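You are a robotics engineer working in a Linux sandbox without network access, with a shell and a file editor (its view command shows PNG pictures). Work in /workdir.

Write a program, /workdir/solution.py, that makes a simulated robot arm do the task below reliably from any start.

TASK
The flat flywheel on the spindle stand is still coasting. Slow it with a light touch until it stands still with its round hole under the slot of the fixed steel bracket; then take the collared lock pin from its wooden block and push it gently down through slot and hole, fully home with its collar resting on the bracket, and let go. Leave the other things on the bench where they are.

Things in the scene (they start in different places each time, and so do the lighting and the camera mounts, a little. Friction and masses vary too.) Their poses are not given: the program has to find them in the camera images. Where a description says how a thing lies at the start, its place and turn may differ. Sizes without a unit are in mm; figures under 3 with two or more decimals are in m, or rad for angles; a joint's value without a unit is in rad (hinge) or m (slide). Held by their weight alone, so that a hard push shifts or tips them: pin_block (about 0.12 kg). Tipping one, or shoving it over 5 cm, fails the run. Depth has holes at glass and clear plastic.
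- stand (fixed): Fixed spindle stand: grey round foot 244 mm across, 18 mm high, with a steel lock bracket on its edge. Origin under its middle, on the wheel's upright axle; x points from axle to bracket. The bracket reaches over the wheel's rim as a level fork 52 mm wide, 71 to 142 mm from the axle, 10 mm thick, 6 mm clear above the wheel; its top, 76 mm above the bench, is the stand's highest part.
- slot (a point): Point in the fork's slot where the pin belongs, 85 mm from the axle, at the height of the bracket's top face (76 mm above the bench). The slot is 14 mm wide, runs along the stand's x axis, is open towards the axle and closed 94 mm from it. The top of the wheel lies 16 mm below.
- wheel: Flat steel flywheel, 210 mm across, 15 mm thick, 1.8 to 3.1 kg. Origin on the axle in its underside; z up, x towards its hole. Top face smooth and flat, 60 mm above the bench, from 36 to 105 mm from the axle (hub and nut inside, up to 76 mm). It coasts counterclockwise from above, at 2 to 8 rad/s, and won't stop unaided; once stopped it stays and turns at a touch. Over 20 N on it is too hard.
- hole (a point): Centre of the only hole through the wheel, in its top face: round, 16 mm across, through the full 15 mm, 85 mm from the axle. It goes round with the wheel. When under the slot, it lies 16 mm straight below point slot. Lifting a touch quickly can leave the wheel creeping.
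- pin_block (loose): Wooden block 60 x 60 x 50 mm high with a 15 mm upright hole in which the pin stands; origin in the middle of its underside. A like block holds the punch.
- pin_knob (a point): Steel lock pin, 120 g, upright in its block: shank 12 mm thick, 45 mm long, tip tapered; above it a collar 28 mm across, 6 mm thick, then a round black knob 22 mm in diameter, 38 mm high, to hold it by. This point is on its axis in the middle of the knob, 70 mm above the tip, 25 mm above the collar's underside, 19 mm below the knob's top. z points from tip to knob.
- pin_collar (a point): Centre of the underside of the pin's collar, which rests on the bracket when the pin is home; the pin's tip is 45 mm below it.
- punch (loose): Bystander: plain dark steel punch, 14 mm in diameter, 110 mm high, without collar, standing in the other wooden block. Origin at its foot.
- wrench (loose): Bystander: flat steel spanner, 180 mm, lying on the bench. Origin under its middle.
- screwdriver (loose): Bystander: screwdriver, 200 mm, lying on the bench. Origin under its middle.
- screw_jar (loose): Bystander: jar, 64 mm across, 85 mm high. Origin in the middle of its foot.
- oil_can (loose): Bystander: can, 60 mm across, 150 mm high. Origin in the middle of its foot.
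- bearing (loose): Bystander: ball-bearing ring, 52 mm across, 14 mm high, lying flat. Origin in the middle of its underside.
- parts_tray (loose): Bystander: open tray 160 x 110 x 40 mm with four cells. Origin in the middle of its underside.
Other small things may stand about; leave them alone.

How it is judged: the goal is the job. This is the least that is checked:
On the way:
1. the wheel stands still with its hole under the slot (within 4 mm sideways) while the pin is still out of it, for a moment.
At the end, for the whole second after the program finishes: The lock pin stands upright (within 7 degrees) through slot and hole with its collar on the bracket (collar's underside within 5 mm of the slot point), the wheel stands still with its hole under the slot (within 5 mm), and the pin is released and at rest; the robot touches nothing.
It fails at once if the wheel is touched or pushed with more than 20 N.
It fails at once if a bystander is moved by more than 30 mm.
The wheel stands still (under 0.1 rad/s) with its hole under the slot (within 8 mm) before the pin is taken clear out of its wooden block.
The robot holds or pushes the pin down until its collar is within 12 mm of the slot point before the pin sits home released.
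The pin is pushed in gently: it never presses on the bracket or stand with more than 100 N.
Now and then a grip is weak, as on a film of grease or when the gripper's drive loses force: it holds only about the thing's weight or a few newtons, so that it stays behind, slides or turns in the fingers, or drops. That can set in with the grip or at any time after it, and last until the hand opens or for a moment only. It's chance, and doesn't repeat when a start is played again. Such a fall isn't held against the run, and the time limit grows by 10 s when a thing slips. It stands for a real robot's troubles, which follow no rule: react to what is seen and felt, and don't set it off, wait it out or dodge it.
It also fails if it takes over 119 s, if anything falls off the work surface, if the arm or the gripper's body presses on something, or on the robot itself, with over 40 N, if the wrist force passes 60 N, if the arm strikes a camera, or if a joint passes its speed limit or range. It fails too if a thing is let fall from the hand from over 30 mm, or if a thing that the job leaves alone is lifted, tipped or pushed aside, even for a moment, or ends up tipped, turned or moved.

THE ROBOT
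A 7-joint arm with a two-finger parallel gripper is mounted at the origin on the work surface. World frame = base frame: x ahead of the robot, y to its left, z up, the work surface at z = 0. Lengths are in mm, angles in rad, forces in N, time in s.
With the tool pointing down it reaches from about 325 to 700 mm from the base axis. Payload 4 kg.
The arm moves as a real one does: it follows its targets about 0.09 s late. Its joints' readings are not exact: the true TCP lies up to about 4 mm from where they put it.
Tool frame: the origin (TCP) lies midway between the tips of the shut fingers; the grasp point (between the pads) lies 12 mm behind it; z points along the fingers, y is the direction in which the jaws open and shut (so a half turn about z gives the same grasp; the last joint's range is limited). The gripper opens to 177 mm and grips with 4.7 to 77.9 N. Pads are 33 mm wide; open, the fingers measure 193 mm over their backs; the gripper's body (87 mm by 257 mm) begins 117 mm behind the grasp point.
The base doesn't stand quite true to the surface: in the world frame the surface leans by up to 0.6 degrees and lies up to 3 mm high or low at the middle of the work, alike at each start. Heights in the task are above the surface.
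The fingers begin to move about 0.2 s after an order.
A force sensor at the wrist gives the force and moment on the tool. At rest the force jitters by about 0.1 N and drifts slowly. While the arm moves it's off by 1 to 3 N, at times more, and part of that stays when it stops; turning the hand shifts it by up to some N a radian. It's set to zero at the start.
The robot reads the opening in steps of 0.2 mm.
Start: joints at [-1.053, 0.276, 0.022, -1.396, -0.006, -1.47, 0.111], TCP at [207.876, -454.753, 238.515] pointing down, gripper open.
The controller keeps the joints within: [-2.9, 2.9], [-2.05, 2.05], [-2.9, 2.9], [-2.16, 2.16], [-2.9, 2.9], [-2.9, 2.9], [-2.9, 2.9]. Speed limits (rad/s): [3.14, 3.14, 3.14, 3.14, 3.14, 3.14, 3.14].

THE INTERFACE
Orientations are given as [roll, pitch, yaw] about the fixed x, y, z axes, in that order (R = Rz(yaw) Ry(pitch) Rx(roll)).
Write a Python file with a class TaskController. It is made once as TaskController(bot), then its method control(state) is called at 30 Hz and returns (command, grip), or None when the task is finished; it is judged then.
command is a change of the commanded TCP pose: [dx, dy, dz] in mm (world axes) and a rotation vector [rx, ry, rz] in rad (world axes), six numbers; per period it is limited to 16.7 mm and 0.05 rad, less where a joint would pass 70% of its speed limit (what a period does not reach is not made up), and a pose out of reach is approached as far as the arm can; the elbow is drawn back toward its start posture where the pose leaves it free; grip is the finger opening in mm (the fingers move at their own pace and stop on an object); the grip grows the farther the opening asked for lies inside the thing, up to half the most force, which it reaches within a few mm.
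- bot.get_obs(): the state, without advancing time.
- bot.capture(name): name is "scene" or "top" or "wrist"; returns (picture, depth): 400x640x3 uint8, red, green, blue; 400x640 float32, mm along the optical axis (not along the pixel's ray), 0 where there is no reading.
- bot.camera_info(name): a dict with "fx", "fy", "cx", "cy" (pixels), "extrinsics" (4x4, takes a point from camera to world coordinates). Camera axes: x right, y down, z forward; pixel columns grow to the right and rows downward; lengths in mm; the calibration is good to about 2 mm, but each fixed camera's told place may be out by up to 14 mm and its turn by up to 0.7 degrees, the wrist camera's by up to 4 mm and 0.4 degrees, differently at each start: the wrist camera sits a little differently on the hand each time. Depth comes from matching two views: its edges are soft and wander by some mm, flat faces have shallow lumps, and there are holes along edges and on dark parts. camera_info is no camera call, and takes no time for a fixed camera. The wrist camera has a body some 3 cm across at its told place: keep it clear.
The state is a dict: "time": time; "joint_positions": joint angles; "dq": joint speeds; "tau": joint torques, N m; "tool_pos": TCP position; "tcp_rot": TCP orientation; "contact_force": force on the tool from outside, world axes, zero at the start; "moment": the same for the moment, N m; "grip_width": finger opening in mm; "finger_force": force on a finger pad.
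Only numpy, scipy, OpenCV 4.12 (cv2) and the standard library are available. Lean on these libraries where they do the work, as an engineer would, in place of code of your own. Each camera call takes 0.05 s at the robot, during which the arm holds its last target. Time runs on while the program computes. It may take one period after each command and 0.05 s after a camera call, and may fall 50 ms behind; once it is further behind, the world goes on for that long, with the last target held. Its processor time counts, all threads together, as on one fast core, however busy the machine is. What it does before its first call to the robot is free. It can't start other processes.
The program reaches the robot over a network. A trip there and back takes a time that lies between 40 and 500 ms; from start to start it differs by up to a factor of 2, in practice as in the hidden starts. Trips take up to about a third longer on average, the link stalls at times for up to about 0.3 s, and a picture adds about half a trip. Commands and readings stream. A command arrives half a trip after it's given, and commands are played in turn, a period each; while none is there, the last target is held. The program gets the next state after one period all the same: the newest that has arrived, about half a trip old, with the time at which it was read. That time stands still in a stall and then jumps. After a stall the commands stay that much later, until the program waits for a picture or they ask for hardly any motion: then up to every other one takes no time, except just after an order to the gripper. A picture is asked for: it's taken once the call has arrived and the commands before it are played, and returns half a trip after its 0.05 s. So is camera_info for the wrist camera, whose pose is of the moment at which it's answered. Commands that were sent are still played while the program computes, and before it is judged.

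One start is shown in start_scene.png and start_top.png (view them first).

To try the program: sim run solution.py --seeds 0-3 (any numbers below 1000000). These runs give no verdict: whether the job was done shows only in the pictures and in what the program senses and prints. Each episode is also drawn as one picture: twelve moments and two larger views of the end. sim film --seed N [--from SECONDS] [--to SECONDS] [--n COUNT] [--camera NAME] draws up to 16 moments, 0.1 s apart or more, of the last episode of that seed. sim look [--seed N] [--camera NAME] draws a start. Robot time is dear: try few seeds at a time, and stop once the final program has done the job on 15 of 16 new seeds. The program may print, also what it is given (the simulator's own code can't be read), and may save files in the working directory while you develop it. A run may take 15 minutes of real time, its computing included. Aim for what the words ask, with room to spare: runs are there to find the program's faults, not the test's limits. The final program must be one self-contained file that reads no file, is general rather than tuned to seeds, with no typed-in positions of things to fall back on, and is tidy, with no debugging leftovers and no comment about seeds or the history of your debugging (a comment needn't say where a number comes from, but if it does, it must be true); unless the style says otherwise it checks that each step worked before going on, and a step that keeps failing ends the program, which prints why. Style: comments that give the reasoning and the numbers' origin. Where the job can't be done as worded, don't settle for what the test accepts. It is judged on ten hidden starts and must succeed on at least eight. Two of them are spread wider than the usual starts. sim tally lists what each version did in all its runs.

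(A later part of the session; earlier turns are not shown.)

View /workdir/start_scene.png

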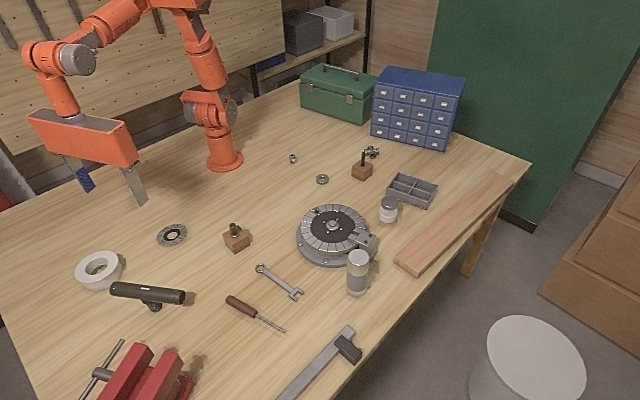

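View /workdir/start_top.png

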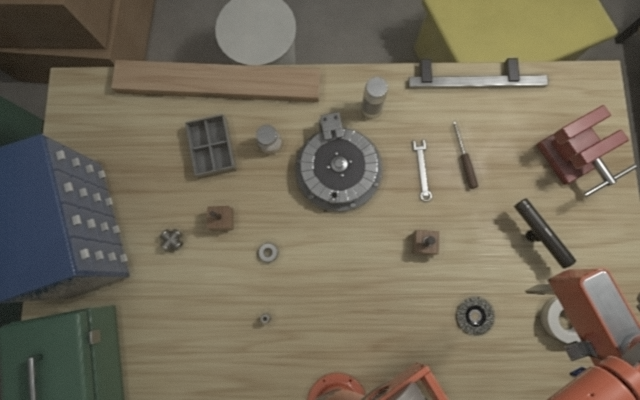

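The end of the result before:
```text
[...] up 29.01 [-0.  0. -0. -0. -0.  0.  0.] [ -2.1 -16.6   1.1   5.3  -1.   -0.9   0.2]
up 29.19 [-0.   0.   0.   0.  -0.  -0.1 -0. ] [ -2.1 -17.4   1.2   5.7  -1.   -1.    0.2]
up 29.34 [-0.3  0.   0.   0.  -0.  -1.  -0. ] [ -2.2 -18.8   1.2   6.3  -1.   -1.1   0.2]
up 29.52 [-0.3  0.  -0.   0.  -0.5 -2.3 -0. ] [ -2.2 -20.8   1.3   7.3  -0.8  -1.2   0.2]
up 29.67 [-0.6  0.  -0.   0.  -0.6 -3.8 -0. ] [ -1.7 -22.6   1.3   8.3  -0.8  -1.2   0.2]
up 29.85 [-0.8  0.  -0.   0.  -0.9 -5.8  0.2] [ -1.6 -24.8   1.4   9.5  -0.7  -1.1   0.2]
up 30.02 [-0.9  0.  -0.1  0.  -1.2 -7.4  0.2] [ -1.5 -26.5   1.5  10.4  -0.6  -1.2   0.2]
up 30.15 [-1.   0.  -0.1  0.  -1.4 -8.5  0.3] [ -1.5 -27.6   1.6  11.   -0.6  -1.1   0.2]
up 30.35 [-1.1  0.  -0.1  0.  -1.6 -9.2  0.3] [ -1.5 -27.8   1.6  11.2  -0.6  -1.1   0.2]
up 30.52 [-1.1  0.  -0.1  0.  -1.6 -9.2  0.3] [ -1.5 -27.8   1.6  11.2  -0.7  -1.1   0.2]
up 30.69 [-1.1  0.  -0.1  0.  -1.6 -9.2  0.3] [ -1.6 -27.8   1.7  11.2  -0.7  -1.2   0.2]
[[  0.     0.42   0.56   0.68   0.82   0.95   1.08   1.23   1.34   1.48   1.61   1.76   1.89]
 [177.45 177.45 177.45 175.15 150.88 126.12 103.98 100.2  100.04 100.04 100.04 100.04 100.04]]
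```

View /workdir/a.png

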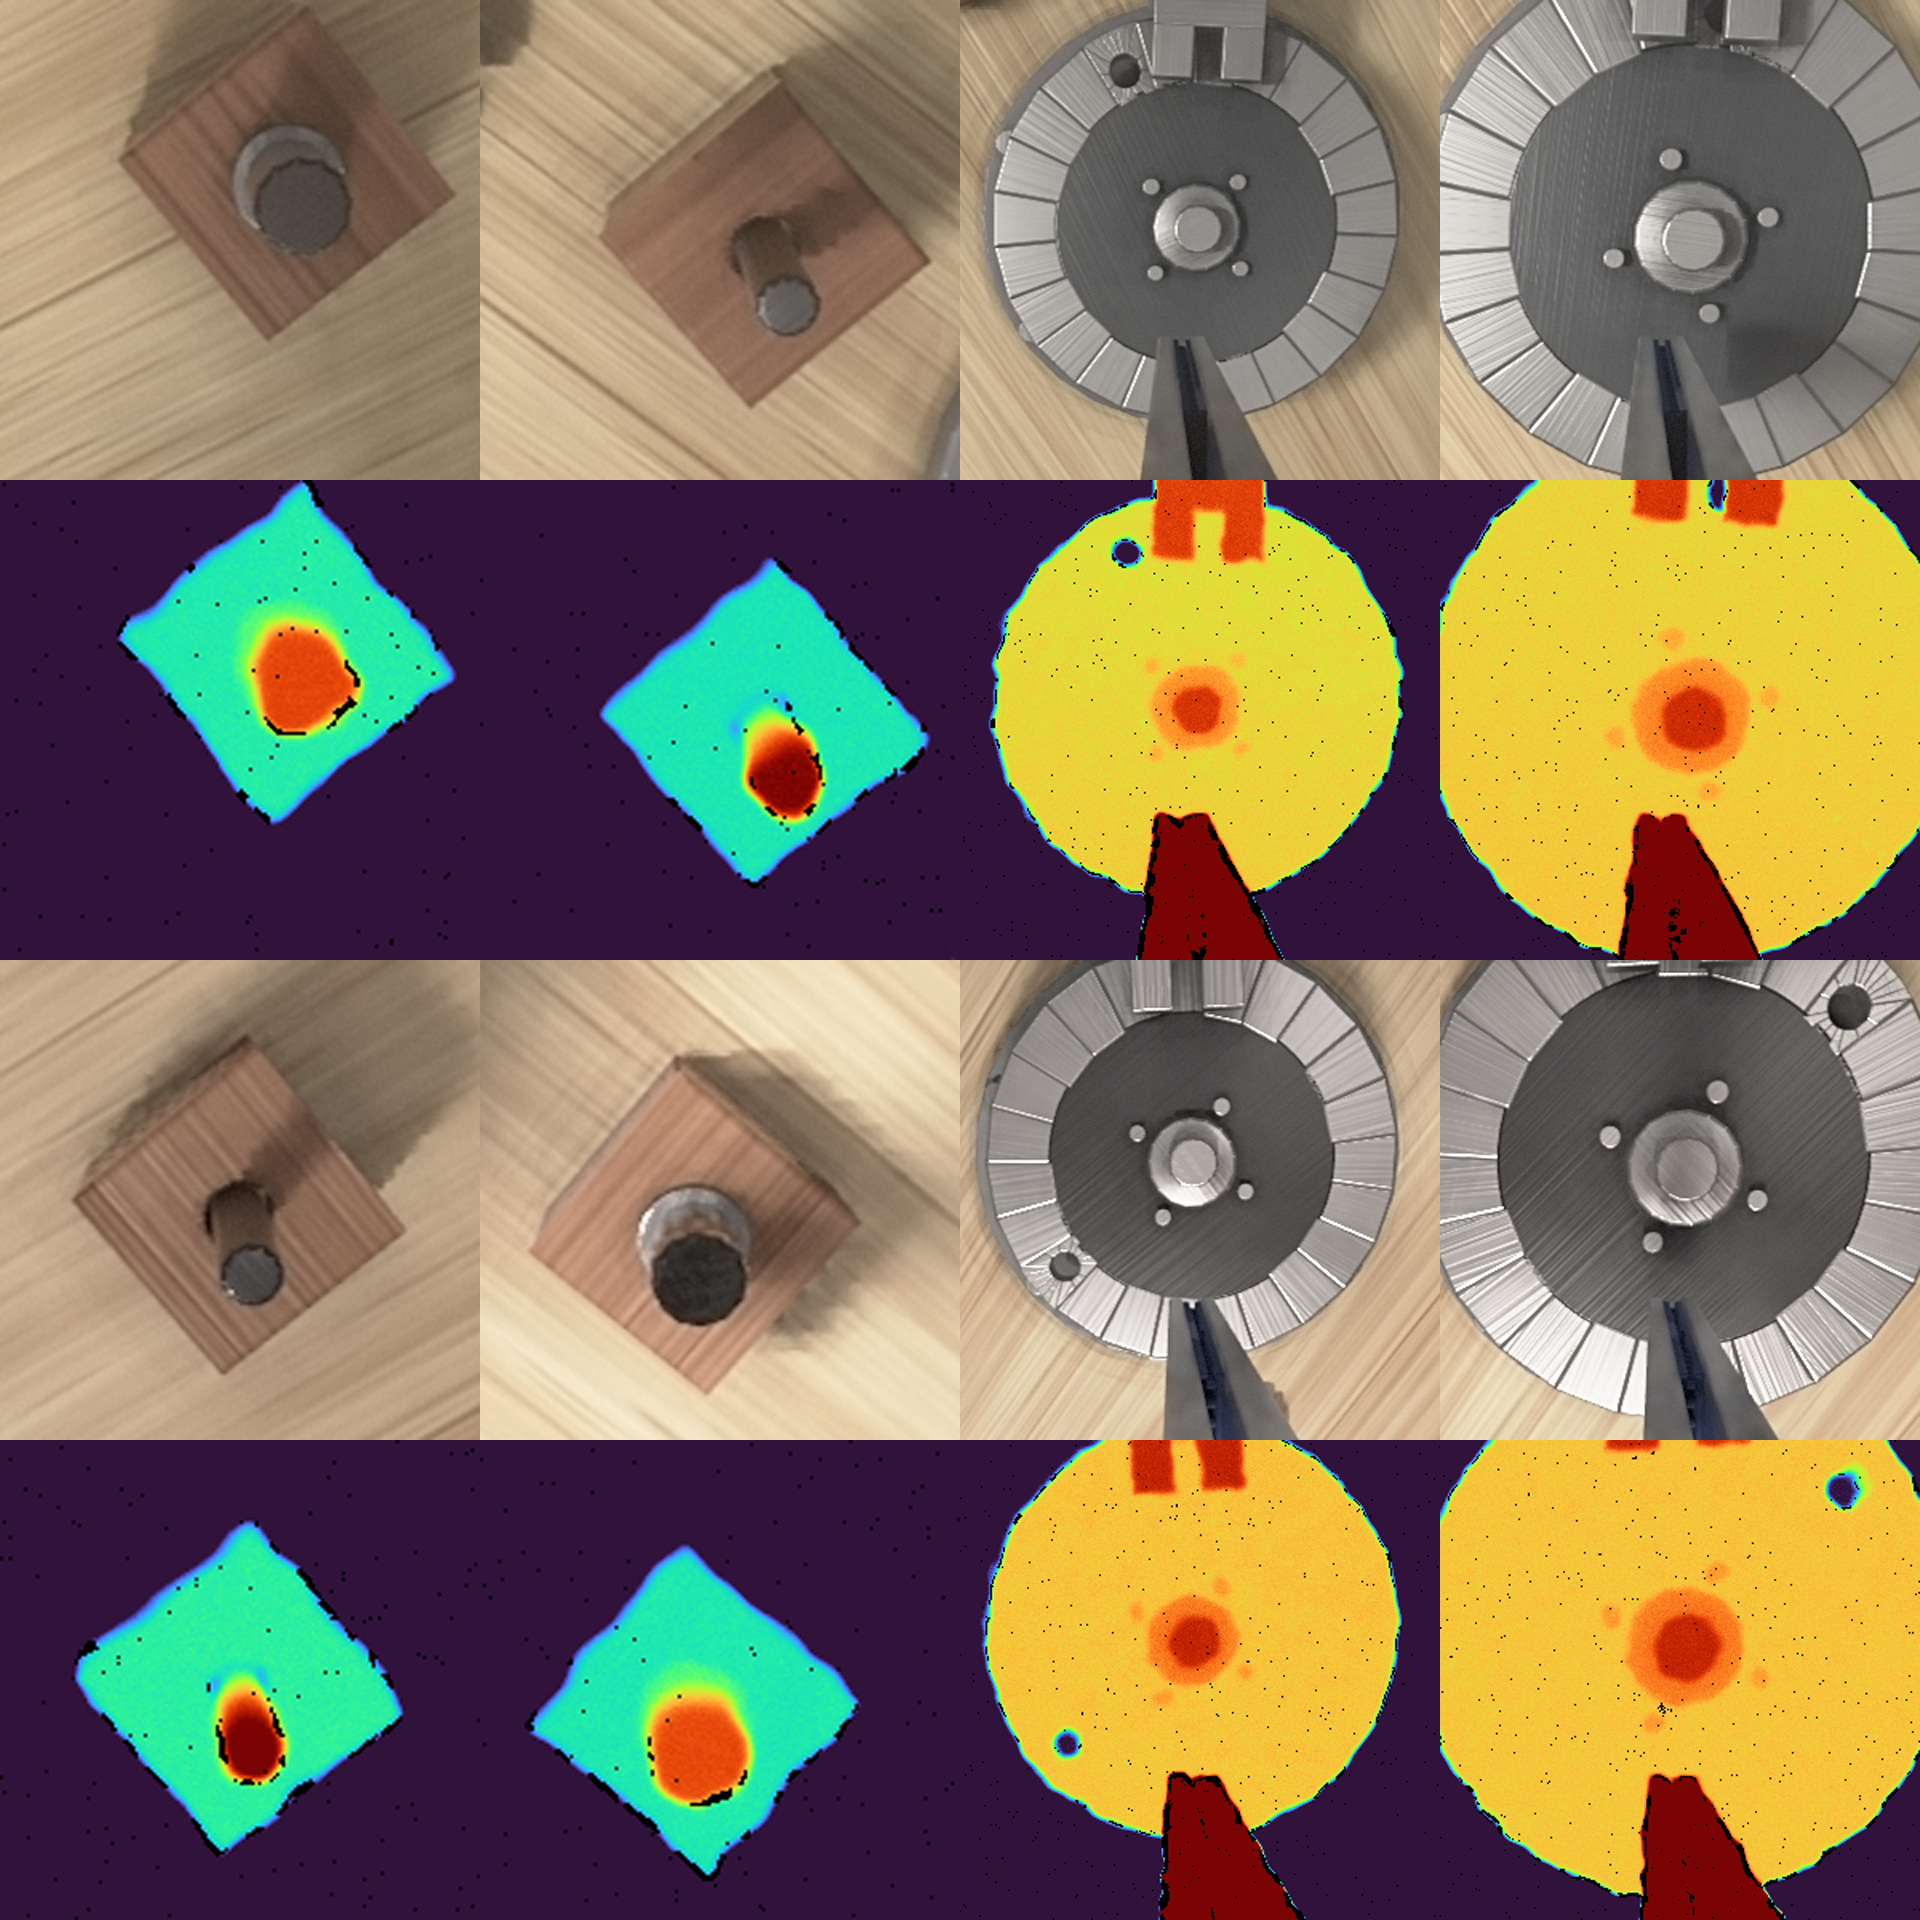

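```bash
cd /workdir; cat > solution.py <<'E'
"""Stop the flywheel with its hole under the slot, then lock it with the pin.

Units are mm, rad, N and s.  The top camera says roughly where things are; all
fine work is measured with the wrist camera, whose mount is calibrated on the
wheel.  The job is one generator that yields a command for each period.
"""
import cv2
import numpy as np
from scipy import ndimage, optimize
from scipy.spatial.transform import Rotation

# Sizes and limits from the task description.
DT = 1 / 30
START_TCP = np.array([207.876, -454.753, 238.515])
FULL_OPEN, PAD_HALF_WIDTH, GRASP_BEHIND_TCP = 177.0, 16.5, 12.0
WHEEL_RADIUS, WHEEL_HEIGHT = 105.0, 60.0
HOLE_ORBIT, HOLE_RADIUS = 85.0, 8.0
FORK_ABOVE_WHEEL, FORK_HALF_WIDTH, FORK_START, FORK_END = 16.0, 26.0, 71.0, 142.0
SLOT_HALF_WIDTH, SLOT_END = 7.0, 94.0
BLOCK_HEIGHT = 50.0
KNOB_RADIUS, KNOB_HALF_HEIGHT = 11.0, 19.0
HEAD_LENGTH, SHANK_LENGTH = 44.0, 45.0      # above and below the collar's underside
PIN_LENGTH = HEAD_LENGTH + SHANK_LENGTH

UP = np.array([0.0, 0.0, 1.0])
LOOK_HEIGHT = 110.0     # TCP over the wheel at which the wrist camera sees all of it
TOUCH_RADIUS = 54.0     # between the hub (36) and the hole's track (from 77)
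TOUCH_TILT = 0.07       # lifts one end of the fingertips 2 mm: the other is sure to touch
MAX_STROKE = 1.7        # turn of the wheel for which a stroke ends 15 mm inside the rim
BRAKE_FORCE, STROKE_FORCE = 4.0, 2.5        # far below the 20 N limit
ALIGN_TOLERANCE = 1.2   # the 12 mm shank has 2 mm of play each way in the hole


class Failure(Exception):
    """A step did not work and there is nothing left to try."""


def wrap(angle):
    return (angle + np.pi) % (2 * np.pi) - np.pi


def heading(angle):
    """Level unit vector(s) at the given angle(s)."""
    return np.stack([np.cos(angle), np.sin(angle), np.zeros_like(angle)], axis=-1)


def bearing(vector):
    return np.arctan2(vector[..., 1], vector[..., 0])


def level_norm(vector):
    return np.hypot(vector[..., 0], vector[..., 1])


def at_height(point, z):
    return np.array([point[0], point[1], z])


def pointing_down(yaw, tilt=0.0):
    """Tool orientation; a positive tilt lowers the camera's (+x) side of the hand."""
    return Rotation.from_euler("xyz", [np.pi, tilt, yaw])


# ---------------------------------------------------------------- perception

class View:
    """One picture with its world point cloud (NaN where depth is missing)."""

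    def __init__(self, picture, depth, lens, pose):
        self.picture = picture.astype(np.float32)
        self.focal = np.array([lens["fx"], lens["fy"]])
        self.centre = np.array([lens["cx"], lens["cy"]])
        self.rot, self.origin = pose[:3, :3], pose[:3, 3]
        rows, cols = np.indices(depth.shape)
        z = np.where(depth > 0, depth, np.nan)[..., None]
        xy = (np.dstack([cols, rows]) - self.centre) / self.focal * z
        self.cloud = np.dstack([xy, z]) @ self.rot.T + self.origin

    def pixels(self, points):
        local = (points - self.origin) @ self.rot
        return (local[..., :2] / local[..., 2:] * self.focal + self.centre).astype(np.float32)

    def onto_level(self, points, z):
        """Slide points along their lines of sight to the height z."""
        rays = points - self.origin
        return self.origin + rays * (z - self.origin[2]) / rays[..., 2:]

    def snap(self, outline, normals, reach):
        """Level shift, about `reach` at most, that lays an outline on colour edges.

        Depth edges wander by some mm, colour edges don't.  The square root keeps
        a single glint from outweighing the rest of the outline.
        """
        best = np.zeros(3)
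        for span, pitch in ((reach, 0.5), (0.5, 0.1)):
            ticks = np.arange(-span, span + pitch / 2, pitch)
            shifts = best + np.stack(np.meshgrid(ticks, ticks, [0.0]), axis=-1).reshape(-1, 3)
            outer, inner = (cv2.remap(self.picture, self.pixels(shifts[:, None] + outline + side * normals),
                                      None, cv2.INTER_LINEAR, borderMode=cv2.BORDER_REPLICATE)
                            for side in (0.7, -0.7))
            best = shifts[np.sqrt(np.abs(outer - inner).sum(axis=2)).sum(axis=1).argmax()]
        return best


def fit_plane(points, tolerances):
    """Coefficients of z = a x + b y + c, shedding outliers tolerance by tolerance."""
    design = np.c_[points[:, :2], np.ones(len(points))]
    plane = np.array([0.0, 0.0, np.median(points[:, 2])])
    for tolerance in tolerances:
        keep = np.abs(design @ plane - points[:, 2]) < tolerance
        plane = np.linalg.lstsq(design[keep], points[keep, 2], rcond=None)[0]
    return plane


def plane_z(plane, points):
    return points[..., :2] @ plane[:2] + plane[2]


def densest_bearing(angles, spread):
    """Mask of the largest bunch of angles lying within `spread` of one of them."""
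    near = np.abs(wrap(angles[::len(angles) // 200 + 1, None] - angles)) < spread
    return near[near.sum(axis=1).argmax()]


class Survey:
    """Rough layout of the bench from the top camera, good to about 2 cm."""

    CELL = 4.0
    REACH = 820.0       # the arm's 700 mm and the radius of the stand's foot

    def __init__(self, view):
        radius = level_norm(view.cloud)
        near = (radius > 200) & (radius < self.REACH)
        self.points, colours = view.cloud[near], view.picture[near]
        self.bench = fit_plane(self.points[np.abs(self.points[:, 2]) < 35][::7], (15, 8, 5, 4))
        self.heights = heights = self.points[:, 2] - plane_z(self.bench, self.points)

        # Plan view of all that is about as high as the wheel and the blocks.
        raised = (heights > 38) & (heights < 125)
        cells = np.round((self.points[raised, :2] + self.REACH) / self.CELL).astype(int)
        plan = np.zeros([int(2 * self.REACH / self.CELL) + 1] * 2, np.float32)
        plan[cells[:, 0], cells[:, 1]] = 1
        plan = cv2.morphologyEx(plan, cv2.MORPH_CLOSE, np.ones((3, 3), np.uint8))

        wheels = self.islands(plan, WHEEL_RADIUS, WHEEL_RADIUS, WHEEL_RADIUS + 20)
        if not wheels:
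            raise Failure("the top camera shows no flywheel")
        self.axle = wheels[0] + WHEEL_HEIGHT * UP
        spokes = self.points - self.axle
        radius = level_norm(spokes)
        fork = spokes[(radius > WHEEL_RADIUS + 8) & (radius < FORK_END) & (heights > 62) & (heights < 90)]
        if len(fork) < 20:
            raise Failure("the top camera shows no bracket")
        self.fork_angle = bearing(fork[densest_bearing(bearing(fork), 0.25)].mean(axis=0))

        # A 60 mm square holds a disc of radius 30 and ends within 43; wood is reddish.
        self.blocks = []
        for place in self.islands(plan, 30, 44, 56):
            top = raised & (level_norm(self.points - place) < 45)
            red, _, blue = np.median(colours[top], axis=0)
            if np.median(heights[top]) < 68 and red > 1.2 * blue:
                self.blocks.append(at_height(self.points[top].mean(axis=0), BLOCK_HEIGHT))

    def islands(self, plan, core, moat_from, moat_to):
        """Places, best first, with a filled disc inside an empty ring."""
        n = int(moat_to / self.CELL)
        radius = np.hypot(*np.mgrid[-n:n + 1, -n:n + 1]) * self.CELL
        disc, ring = radius < core, (radius > moat_from) & (radius < moat_to)
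        score = cv2.filter2D(plan, -1, (disc / disc.sum() - ring / ring.sum()).astype(np.float32))
        places = []
        while score.max() > 0.45:
            row, col = np.unravel_index(score.argmax(), score.shape)
            places.append(at_height(np.array([row, col]) * self.CELL - self.REACH, 0.0))
            cv2.circle(score, (int(col), int(row)), n, 0, -1)
        return places


def find_wheel(view, guess):
    """Centre of the wheel's top face, and that face's plane."""
    radius = level_norm(view.cloud - guess)
    face = view.cloud[(radius < WHEEL_RADIUS) & (np.abs(view.cloud[..., 2] - guess[2]) < 20)]
    if len(face) < 5000:
        raise Failure("the wrist camera doesn't see the wheel")
    plane = fit_plane(face[::5], (4, 2, 1.5))
    # Depth edges are soft, so the rim lies part-way down the drop to the foot.
    rise = view.cloud[..., 2] - plane_z(plane, view.cloud)
    solid = ((rise > -15) & (rise < 30) & (radius < WHEEL_RADIUS + 35)).astype(np.uint8)
    border = max(cv2.findContours(solid, cv2.RETR_EXTERNAL, cv2.CHAIN_APPROX_NONE)[0], key=cv2.contourArea)[:, 0]
    rim = view.onto_level(view.cloud[border[:, 1], border[:, 0]], plane_z(plane, guess))
    circle = at_height(guess, WHEEL_RADIUS)
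    for scale in (8.0, 1.5):
        circle = optimize.least_squares(lambda c: level_norm(rim - c) - c[2], circle,
                                        loss="cauchy", f_scale=scale).x
    if abs(circle[2] - WHEEL_RADIUS) > 5:
        raise Failure("what the wrist camera sees is not the size of the wheel")
    return at_height(circle, plane_z(plane, circle)), plane


def find_slot(view, axle, angle):
    """The slot point, given the axle and roughly the bracket's direction."""
    spokes = view.cloud - axle
    spokes = spokes[np.abs(spokes[..., 2] - FORK_ABOVE_WHEEL) < 5]
    radius = level_norm(spokes)
    fork = spokes[(radius > FORK_START) & (radius < 120) & (np.abs(wrap(bearing(spokes) - angle)) < 0.6)]
    if len(fork) < 500:
        raise Failure("the wrist camera doesn't see the bracket")
    angle = bearing(fork.mean(axis=0))

    # The fork's outline in the stand's frame: x, y and the direction of the normal.
    edges = [(SLOT_END, y, 0) for y in range(-5, 6)]
    for side in (-1, 1):
        edges += [(x, side * SLOT_HALF_WIDTH, np.pi / 2) for x in np.arange(FORK_START + 1, SLOT_END)]
        edges += [(x, side * FORK_HALF_WIDTH, np.pi / 2) for x in np.arange(FORK_START + 1, 120, 2)]
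        edges += [(FORK_START, side * y, 0) for y in np.arange(SLOT_HALF_WIDTH + 1, FORK_HALF_WIDTH, 2)]
    x, y, normal = np.array(edges).T
    along, across = heading(angle), heading(angle + np.pi / 2)
    origin = axle + FORK_ABOVE_WHEEL * UP
    shift = view.snap(origin + np.outer(x, along) + np.outer(y, across), heading(angle + normal), 2.5)
    return origin + HOLE_ORBIT * along + shift


def find_hole(view, axle, slot):
    """Angle from the slot to the hole, or None if the bracket hides the hole."""
    sunk = view.onto_level(view.cloud[view.cloud[..., 2] < axle[2] - 6], axle[2]) - axle
    sunk = sunk[np.abs(level_norm(sunk) - HOLE_ORBIT) < HOLE_RADIUS + 1]
    if len(sunk) < 15:
        return None
    sunk = sunk[densest_bearing(bearing(sunk), 0.15)]
    fork_angle = bearing(slot - axle)
    along, across = heading(fork_angle), heading(fork_angle + np.pi / 2)

    # If a prong covers part of the hole, go by the side of it that is in the open.
    low, high = np.percentile(wrap(bearing(sunk) - bearing(sunk.mean(axis=0))), [2, 98]) * HOLE_ORBIT
    offset = wrap(bearing(sunk.mean(axis=0)) - fork_angle) * HOLE_ORBIT
    if abs(offset) < FORK_HALF_WIDTH + HOLE_RADIUS:
        prong = np.sign(offset) * (SLOT_HALF_WIDTH + FORK_HALF_WIDTH) / 2
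        hidden = max(0.0, 1.5 * HOLE_RADIUS - (high - low))
        offset += np.sign(prong - offset) * min(hidden / 2, abs(offset))
    centre = axle + HOLE_ORBIT * heading(fork_angle + offset / HOLE_ORBIT)

    normals = heading(np.linspace(0, 2 * np.pi, 72, endpoint=False))
    for reach in (2.5, 1.0):
        outline = centre + HOLE_RADIUS * normals
        sight = view.onto_level(outline, slot[2]) - slot
        aside = np.abs(sight @ across)
        seen = (aside < SLOT_HALF_WIDTH - 1.5) | (aside > FORK_HALF_WIDTH + 2) | (sight @ along < -20)
        if seen.sum() < 12:
            break
        centre = centre + view.snap(outline[seen], normals[seen], reach)
    return wrap(bearing(centre - axle) - fork_angle)


def find_knob(view, guess, reach, rise):
    """Centre of the knob's top face within `reach` beside and `rise` above or below
    the guess, or None if the highest thing there is no level disc of the knob's size."""
    near = view.cloud[(level_norm(view.cloud - guess) < reach) & (np.abs(view.cloud[..., 2] - guess[2]) < rise)]
    if len(near) < 150:
        return None
    z = np.median(near[near[:, 2] > np.sort(near[:, 2])[-60] - 3, 2])
    top = view.onto_level(near[np.abs(near[:, 2] - z) < 4], z)
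    centre = top.mean(axis=0)
    # The points of a disc lie at 2/3 of its radius on average; the punch's radius is 7.
    if not 8.5 < 1.5 * level_norm(top - centre).mean() < 14:
        return None
    normals = heading(np.linspace(0, 2 * np.pi, 72, endpoint=False))
    return centre + view.snap(centre + KNOB_RADIUS * normals, normals, 3.0)


# -------------------------------------------------------------------- motion

class Arm:
    """Keeps the commanded pose and turns motions into one command for each period."""

    def __init__(self, bot, state):
        self.bot, self.state = bot, state
        # The arm starts sagged 2 mm below its target, so the reading is no guide to it.
        self.target = START_TCP.copy()
        self.attitude = pointing_down(state["tcp_rot"][2])
        self.grip = FULL_OPEN
        self.lens = bot.camera_info("wrist")
        self.mount = np.linalg.inv(self.pose) @ self.lens["extrinsics"]

    @property
    def time(self):
        return self.state["time"]

    @property
    def position(self):
        return np.array(self.state["tool_pos"], float)

    @property
    def rotation(self):
        return Rotation.from_euler("xyz", self.state["tcp_rot"])

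    @property
    def force(self):
        return np.array(self.state["contact_force"], float)

    @property
    def pose(self):
        pose = np.eye(4)
        pose[:3, :3], pose[:3, 3] = self.rotation.as_matrix(), self.position
        return pose

    def snapshot(self):
        """Wrist picture, its depth and the tool's pose; the arm has to be at rest."""
        picture, depth = self.bot.capture("wrist")
        self.state = self.bot.get_obs()
        return picture, depth, self.pose

    def look(self, snapshot=None):
        picture, depth, pose = snapshot or self.snapshot()
        return View(picture, depth, self.lens, pose @ self.mount)

    def step(self, target, attitude=None):
        attitude = self.attitude if attitude is None else attitude
        command = np.r_[target - self.target, (attitude * self.attitude.inv()).as_rotvec()]
        self.target, self.attitude = np.array(target, float), attitude
        yield command

    def wait(self, seconds):
        """Hold the target; returns the mean force meanwhile."""
        forces = []
        for _ in range(round(seconds / DT)):
            yield np.zeros(6)
            forces.append(self.force)
        return np.mean(forces, axis=0)

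    def move(self, target, attitude=None, speed=260.0):
        """Straight eased move.  Its peak rates, 1.5 times the mean, stay below the
        limits of 500 mm/s and 1.5 rad/s, beyond which motion would be lost."""
        start, turned = self.target, self.attitude
        turn = np.zeros(3) if attitude is None else (attitude * turned.inv()).as_rotvec()
        length = np.linalg.norm(target - start)
        periods = int(max(length / speed, np.sqrt(length / 250), np.linalg.norm(turn) / 0.95) / DT) + 1
        for u in np.arange(1, periods + 1) / periods:
            share = u * u * (3 - 2 * u)
            yield from self.step(start + share * (target - start), Rotation.from_rotvec(share * turn) * turned)

    def settle(self, tolerance=1.0):
        """Wait until the readings show the arm at rest on its target."""
        for _ in range(3):
            calm = 0
            for _ in range(45):
                yield np.zeros(6)
                error = np.linalg.norm(self.position - self.target)
                calm = calm + 1 if error < tolerance else 0
                if calm == 4:
                    return
            if error < 2.5:     # no more than joint friction leaves
                return
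            # Some motion was lost at a limit: count from where the arm really is.
            goal = self.target, self.attitude
            self.target, self.attitude = self.position, self.rotation
            yield from self.move(*goal, speed=100)
        raise Failure(f"the arm can't reach {self.target.round()}")

    def go(self, target, attitude=None, speed=260.0, tolerance=1.0):
        yield from self.move(target, attitude, speed)
        yield from self.settle(tolerance)

    def creep_down(self, speed, lead):
        """One step down, but never more than `lead` below the last reading.  The arm
        gives about 5 N/mm, so this bounds the force however late the readings come."""
        room = self.target[2] - (self.position[2] - lead)
        yield from self.step(self.target - np.clip(room, 0, speed * DT) * UP)


# ------------------------------------------------------------------- the job

class TaskController:
    def __init__(self, bot):
        cv2.setNumThreads(1)
        self.bot = bot
        self.arm = None
        self.job = self.run()

    def control(self, state):
        if self.arm is None:
            self.arm = Arm(self.bot, state)
        self.arm.state = state
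        try:
            return next(self.job), self.arm.grip
        except StopIteration:
            self.say("done: the pin is home")
        except Failure as reason:
            self.say(f"giving up: {reason}")
        return None

    def say(self, text):
        print(f"[{self.arm.time:5.1f} s] {text}")

    def run(self):
        lens = self.bot.camera_info("top")
        self.survey = Survey(View(*self.bot.capture("top"), lens, np.asarray(lens["extrinsics"])))
        yield from self.measure_stand()
        yield from self.brake()
        yield from self.align_wheel()
        knob = yield from self.find_pin_in_block()
        yield from self.pick_upright(knob)
        yield from self.insert()

    # ---- the stand and the wheel

    def measure_stand(self):
        """Calibrate the wrist camera on the wheel, then locate axle and slot.

        The mount's error turns with the hand and the wheel doesn't, so two views
        with the hand turned between them tell the camera's tilt and sideways offset.
        """
        arm, guess, yaw = self.arm, self.survey.axle, self.survey.fork_angle
        aside = yaw - np.copysign(1.9, wrap(yaw - bearing(guess)) + 0.4)
        station = guess + LOOK_HEIGHT * UP
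        shots = []
        for angle in (aside, yaw):
            yield from arm.go(station, pointing_down(angle))
            shots.append(arm.snapshot())
        lever = (shots[0][2] - shots[1][2])[:2, :2]

        (_, first), (_, second) = (find_wheel(arm.look(shot), guess) for shot in shots)
        lean = np.linalg.solve(lever, (first - second)[:2])
        arm.mount[:3, :3] = Rotation.from_rotvec([lean[1], -lean[0], 0]).as_matrix() @ arm.mount[:3, :3]
        (first, _), (second, _) = (find_wheel(arm.look(shot), guess) for shot in shots)
        arm.mount[:2, 3] -= np.linalg.solve(lever, (first - second)[:2])

        view = arm.look(shots[1])
        self.axle, self.face = find_wheel(view, guess)
        self.slot = find_slot(view, self.axle, yaw)
        self.fork_angle = bearing(self.slot - self.axle)
        self.felt_offset = None     # height of the wheel as felt, less its height as seen

    def go_to_lookout(self):
        """Put the camera in the slot's middle plane, where it sees straight through it."""
        attitude = pointing_down(self.fork_angle)
        station = self.axle + LOOK_HEIGHT * UP - attitude.apply([0, self.arm.mount[1, 3], 0])
        yield from self.arm.go(station, attitude)

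    def hole_angle(self):
        view = self.arm.look()
        self.axle, _ = find_wheel(view, self.axle)
        self.slot = find_slot(view, self.axle, self.fork_angle)
        return find_hole(view, self.axle, self.slot)

    def touch_pose(self, swing):
        """TCP pose that puts the fingertips' low end on the wheel's face.

        All touches lie on an arc about the robot's base, on the side of the axle
        away from the bracket; `swing` is the angle along it.  Shoulder and elbow
        then stand still: their friction, some 14 N at the tool, would otherwise
        go into the wheel whenever one of them reverses.
        """
        point = self.track_radius * heading(bearing(self.axle) + swing)
        point[2] = plane_z(self.face, point) + (self.felt_offset or 0.0)
        attitude = pointing_down(self.fork_angle + swing, TOUCH_TILT)
        return point - attitude.apply([PAD_HALF_WIDTH, 0, 0]), attitude

    @property
    def track_radius(self):
        bracket_is_far = np.cos(self.fork_angle - bearing(self.survey.axle)) > -0.1
        return level_norm(self.axle) + (-TOUCH_RADIUS if bracket_is_far else TOUCH_RADIUS)

    @property
    def fingertip(self):
        return self.arm.position + self.arm.rotation.apply([PAD_HALF_WIDTH, 0, 0])

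    @property
    def pressure(self):
        return self.arm.force[2] - self.rest_force[2]

    def touch_down(self, swing):
        arm = self.arm
        arm.grip = 0.0
        target, attitude = self.touch_pose(swing)
        margin = 7.0 if self.felt_offset is None else 2.0       # the camera may be 4 mm out
        yield from arm.move(target + 30 * UP, attitude)
        for _ in range(60):
            if arm.state["grip_width"] < 60:
                break
            yield from arm.wait(DT)
        else:
            raise Failure("the fingers don't shut")
        yield from arm.go(target + margin * UP, speed=60)
        self.rest_force = yield from arm.wait(0.15)
        deadline = arm.time + 12
        while self.pressure < 1.0 or arm.state["finger_force"] < 0.2:
            if arm.target[2] < target[2] - 9 or arm.time > deadline or self.pressure > 10:
                raise Failure("the fingertips don't find the wheel where it was seen")
            yield from arm.creep_down(3.0, 0.9)
        self.felt_offset = self.fingertip[2] - plane_z(self.face, self.fingertip)
        self.sink = target[2] - arm.target[2]

    def press(self, swing, force):
        """One period in touch at `swing`, steering the pressure towards `force`.
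        At 5 N/mm the gain gives a time constant of 0.7 s, above the link's delay."""
        self.sink += 0.3 * DT * (force - self.pressure)
        target, attitude = self.touch_pose(swing)
        yield from self.arm.step(target - self.sink * UP, attitude)

    def lift_off(self):
        """Unload slowly, so as not to set the wheel creeping, then clear hub and bracket."""
        arm = self.arm
        for _ in range(60):
            yield from arm.step(arm.target + 6.0 * DT * UP)
            if arm.state["finger_force"] < 0.05:
                break
        yield from arm.move(arm.target + 28 * UP)

    def brake(self):
        """The wheel has up to 0.14 N m s to lose (3.1 kg at 8 rad/s); 4 N at 54 mm
        take that out in 2.5 s even with a friction coefficient of only 0.26."""
        yield from self.touch_down(0.0)
        for _ in range(round(2.5 / DT)):
            yield from self.press(0.0, BRAKE_FORCE)
        yield from self.lift_off()

    def turn_wheel(self, angle):
        """Turn the resting wheel by `angle` with one stroke of the fingertips."""
        # Sine rule in the triangle of base, axle and the end of the stroke.
        ratio = level_norm(self.axle) / self.track_radius
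        end = angle / 2 - np.arcsin(ratio * np.sin(angle / 2))
        yield from self.touch_down(-end)
        goal = bearing(self.fingertip) + 2 * end
        periods = round((0.5 + 1.7 * np.sqrt(abs(angle))) / DT)
        for u in np.arange(1, periods + 1) / periods:
            yield from self.press(-end * np.cos(np.pi * u), STROKE_FORCE)
        for _ in range(12):
            yield from self.press(end, STROKE_FORCE)
        # Joint friction leaves the fingers a little short: make that up by the readings.
        for _ in range(45):
            short = goal - bearing(self.fingertip)
            if abs(short) * self.track_radius < 0.15 + 2 * abs(angle):
                break
            end += 1.5 * DT * short
            yield from self.press(end, STROKE_FORCE)
        yield from self.lift_off()

    def align_wheel(self):
        """Look and nudge until the wheel is seen at rest with its hole under the slot."""
        arm = self.arm
        for _ in range(9):
            arm.grip = 140.0        # out of the camera's way
            yield from self.go_to_lookout()
            before = self.hole_angle()
            if before is None or abs(before) * HOLE_ORBIT < 2 * ALIGN_TOLERANCE:
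                yield from arm.wait(0.5)        # long enough to show a slow creep
            angle = self.hole_angle()
            if angle is None and before is None:
                self.say("the hole is hidden under the bracket")
                # From under either prong this brings it into the slot or into the open.
                yield from self.turn_wheel((SLOT_HALF_WIDTH + FORK_HALF_WIDTH) / 2 / HOLE_ORBIT)
                continue
            if angle is None or before is None or abs(wrap(angle - before)) > 0.03:
                self.say("the wheel still turns")
                yield from self.brake()
                continue
            self.say(f"the hole is {angle * HOLE_ORBIT:.1f} mm from the slot")
            if abs(angle + before) / 2 * HOLE_ORBIT < ALIGN_TOLERANCE:
                if abs(angle - before) * HOLE_ORBIT < 0.5:
                    return
                continue
            strokes = int(abs(angle) / MAX_STROKE) + 1
            for _ in range(strokes):
                yield from self.turn_wheel(-angle / strokes)
        raise Failure("the wheel won't come to rest with its hole under the slot")

    # ---- the pin

    def find_pin_in_block(self):
        arm = self.arm
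        arm.grip = 70.0
        for block in self.survey.blocks:
            guess = block + self.axle - self.survey.axle + HEAD_LENGTH * UP
            yield from arm.go(guess + 70 * UP, pointing_down(bearing(guess)))
            knob = find_knob(arm.look(), guess, 35, 30)
            if knob is not None and abs(knob[2] - guess[2]) < 9:
                return knob
        raise Failure("no block holds the lock pin")

    def pick_upright(self, knob):
        arm = self.arm
        yield from arm.go(knob + 15 * UP)
        knob = find_knob(arm.look(), knob, 20, 10)
        target = knob + (self.felt_offset - KNOB_HALF_HEIGHT - GRASP_BEHIND_TCP) * UP
        arm.grip = 45.0
        yield from arm.go(target, speed=80, tolerance=0.6)
        while arm.grip > 12:
            arm.grip -= 60 * DT
            yield from arm.wait(DT)
        yield from arm.wait(0.6)
        arm.look()
        yield from arm.move(target + 55 * UP, speed=50)
        yield from arm.go(target + 95 * UP)
        arm.look()

    def insert(self):
        arm = self.arm
        home = self.slot + (self.felt_offset + 13) * UP
        yield from arm.move(at_height(home, arm.target[2]), pointing_down(self.fork_angle))
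        yield from arm.go(home + 51 * UP, tolerance=0.5)
        arm.look()
        self.rest_force = yield from arm.wait(0.15)
        while self.pressure < 5 and arm.target[2] > home[2] - 5:
            yield from arm.creep_down(10, 2.5)
        self.say(f"stopped {arm.position - home}")
        yield from arm.wait(0.3)
        arm.grip = 60
        yield from arm.wait(0.7)
        yield from arm.go(home + 60 * UP)
        k = find_knob(arm.look(), self.slot + HEAD_LENGTH * UP, 20, 20)
        self.say(f"knob {k if k is None else k - self.slot}")
E
cat > devtail.py <<'E'

import pickle as _pk
_TC=TaskController
class TaskController(_TC):
    def __init__(s,bot):
        super().__init__(bot); s._log=[]; s._pics=[]; s._id=None
        outer=s
        class B:
            def __getattr__(b,n): return getattr(bot,n)
            def capture(b,n):
                r=bot.capture(n)
                import sys; f=sys._getframe(); names=[]
                while f: names.append(f.f_code.co_name); f=f.f_back
                outer._pics.append(dict(cam=n,pic=r[0],depth=r[1],st=bot.get_obs(),stack=names[1:8],mount=outer.arm.mount.copy(),lens=outer.arm.lens if n=='wrist' else bot.camera_info(n),axle=getattr(outer,'axle',None),slot=getattr(outer,'slot',None)))
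                if outer._id is None: outer._id=int(r[0][::9,::9].sum())%100000; print('ID',outer._id)
                return r
        s.bot=B(); s._saved=False
    def _save(s): _pk.dump(dict(log=s._log,pics=s._pics,felt=getattr(s,'felt_offset',None),face=getattr(s,'face',None)),open(f'/workdir/d/r{s._id}.pk','wb'))
    def control(s,st):
        try: r=super().control(st)
        except Exception:
            import traceback; traceback.print_exc(); print(traceback.format_exc()); r=None
        g=s.job; n=[]
        while g is not None and hasattr(g,'gi_code'): n.append(g.gi_code.co_name); g=g.gi_yieldfrom
        s._log.append((n[1:],s.arm.target.copy(),st,s.arm.grip,getattr(s,'rest_force',np.zeros(3))))
        if r is None or (st['time']>117 and not s._saved): s._saved=True; s._save()
        return r
E
cat > go.sh <<'E'
cat solution.py devtail.py $2 > dev.py; sim run dev.py --seeds $1 > out.txt; python3 - <<'P'
import re,os
t=open('out.txt').read()
for s,i in re.findall(r'seed (\d+): (?:(?!\nseed).)*?ID (\d+)',t,re.S):
    if os.path.exists(f'd/r{i}.pk'): os.rename(f'd/r{i}.pk',f'd/seed{s}.pk')
print('\n'.join(l for l in t.split('\n') if 'printed:' not in l and ' ID ' not in l).replace("(forces smoothed over 0.04 s; joint_speed as a share of its limit)",""))
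P
E
cat > t0.py <<'E'
from solution import *
import pickle,glob,time
np.set_printoptions(suppress=True,precision=2)
for k in range(8):
    o=pickle.load(open(f'd/s{k}.pk','rb'));t=time.time(); s=Survey(View(*o['top'],o['top_i'],o['top_i']['extrinsics'])); print(s.axle,s.fork_angle,s.blocks,time.time()-t)
for f,g,a in (('472650',[472,150,60.],1.02),('536570',[536,70,60.],-.96)):
    log,pics=pickle.load(open(f'd/p1_{f}.pk','rb'))
    for n,(im,i,st) in pics.items():
        T=np.eye(4);T[:3,:3]=Rotation.from_euler('xyz',st['tcp_rot']).as_matrix();T[:3,3]=st['tool_pos']; t=time.time()
        v=View(*im,i,i['extrinsics']); print(n,(np.linalg.inv(T)@i['extrinsics'])[:3,3],end=' ')
        if n[0]=='b': print(find_knob(v,at_height(st['tool_pos'],94),35,30),end='')
        if n=='w0':
            c,pl=find_wheel(v,np.array(g)); sl=find_slot(v,c,a); print(c,pl*[1000,1000,1],sl,level_norm(sl-c),find_hole(v,c,sl),time.time()-t,end='')
        print()
E
python3 t0.py
```

```text
[536.  68.  60.] -0.9452658078744044 [array([474.68, 394.72,  50.  ]), array([ 452.85, -273.93,   50.  ])] 0.1399400234222412
[616. -56.  60.] 0.3227107360652626 [array([ 452.67, -326.48,   50.  ]), array([488.72, 251.15,  50.  ])] 0.10026407241821289
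[472. 152.  60.] 1.0112942392692423 [array([443.39, 343.9 ,  50.  ]), array([ 385.4 , -198.29,   50.  ])] 0.10023188591003418
[592. -56.  60.] -0.8515536612559889 [array([483.09, 307.28,  50.  ]), array([ 506.66, -322.25,   50.  ])] 0.09852194786071777
[512. -72.  60.] -1.1436298964062377 [array([482.18, 262.65,  50.  ]), array([ 458.99, -303.87,   50.  ])] 0.09826517105102539
[544. 112.  60.] -0.26605241845652366 [array([373.03, 338.73,  50.  ]), array([ 473.98, -260.21,   50.  ])] 0.10463881492614746
[484.  48.  60.] -0.1742882048095173 [array([ 368.82, -251.38,   50.  ]), array([495.07, 272.33,  50.  ])] 0.09298372268676758
[472. 128.  60.] -0.10749702983307587 [array([526.65, 310.06,  50.  ]), array([ 504.16, -238.79,   50.  ])] 0.10144329071044922
b0 [  65.37  -12.61 -223.33] [ 394.04 -218.48   96.11]
b1 [  65.37  -12.61 -223.32] None
w0 [  65.36  -12.61 -223.34] [471.99 132.22  59.24] [-7.09 -9.61 63.85] [519.22 202.95  75.24] 85.05258927936806 0.48087777483933936 0.07094264030456543
w1 [  65.37  -12.61 -223.33] 
w2 [  65.37  -12.61 -223.32] 
w3 [  65.37  -12.61 -223.32] 
w4 [  65.37  -12.61 -223.33] 
w5 [  65.37  -12.61 -223.33] 
b0 [  65.38  -12.6  -223.34] None
b1 [  65.37  -12.61 -223.33] [465.79 394.29  95.39]
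w0 [  65.37  -12.6  -223.33] [527.21  66.85  61.58] [ 0.23 -3.25 61.67] [579.31   0.48  77.58] 84.37651737595203 2.205115990567979 0.07055139541625977
w1 [  65.37  -12.6  -223.33] 
w2 [  65.37  -12.6  -223.33] 
w3 [  65.36  -12.6  -223.33] 
w4 [  65.37  -12.61 -223.33] 
w5 [  65.36  -12.61 -223.33]
```

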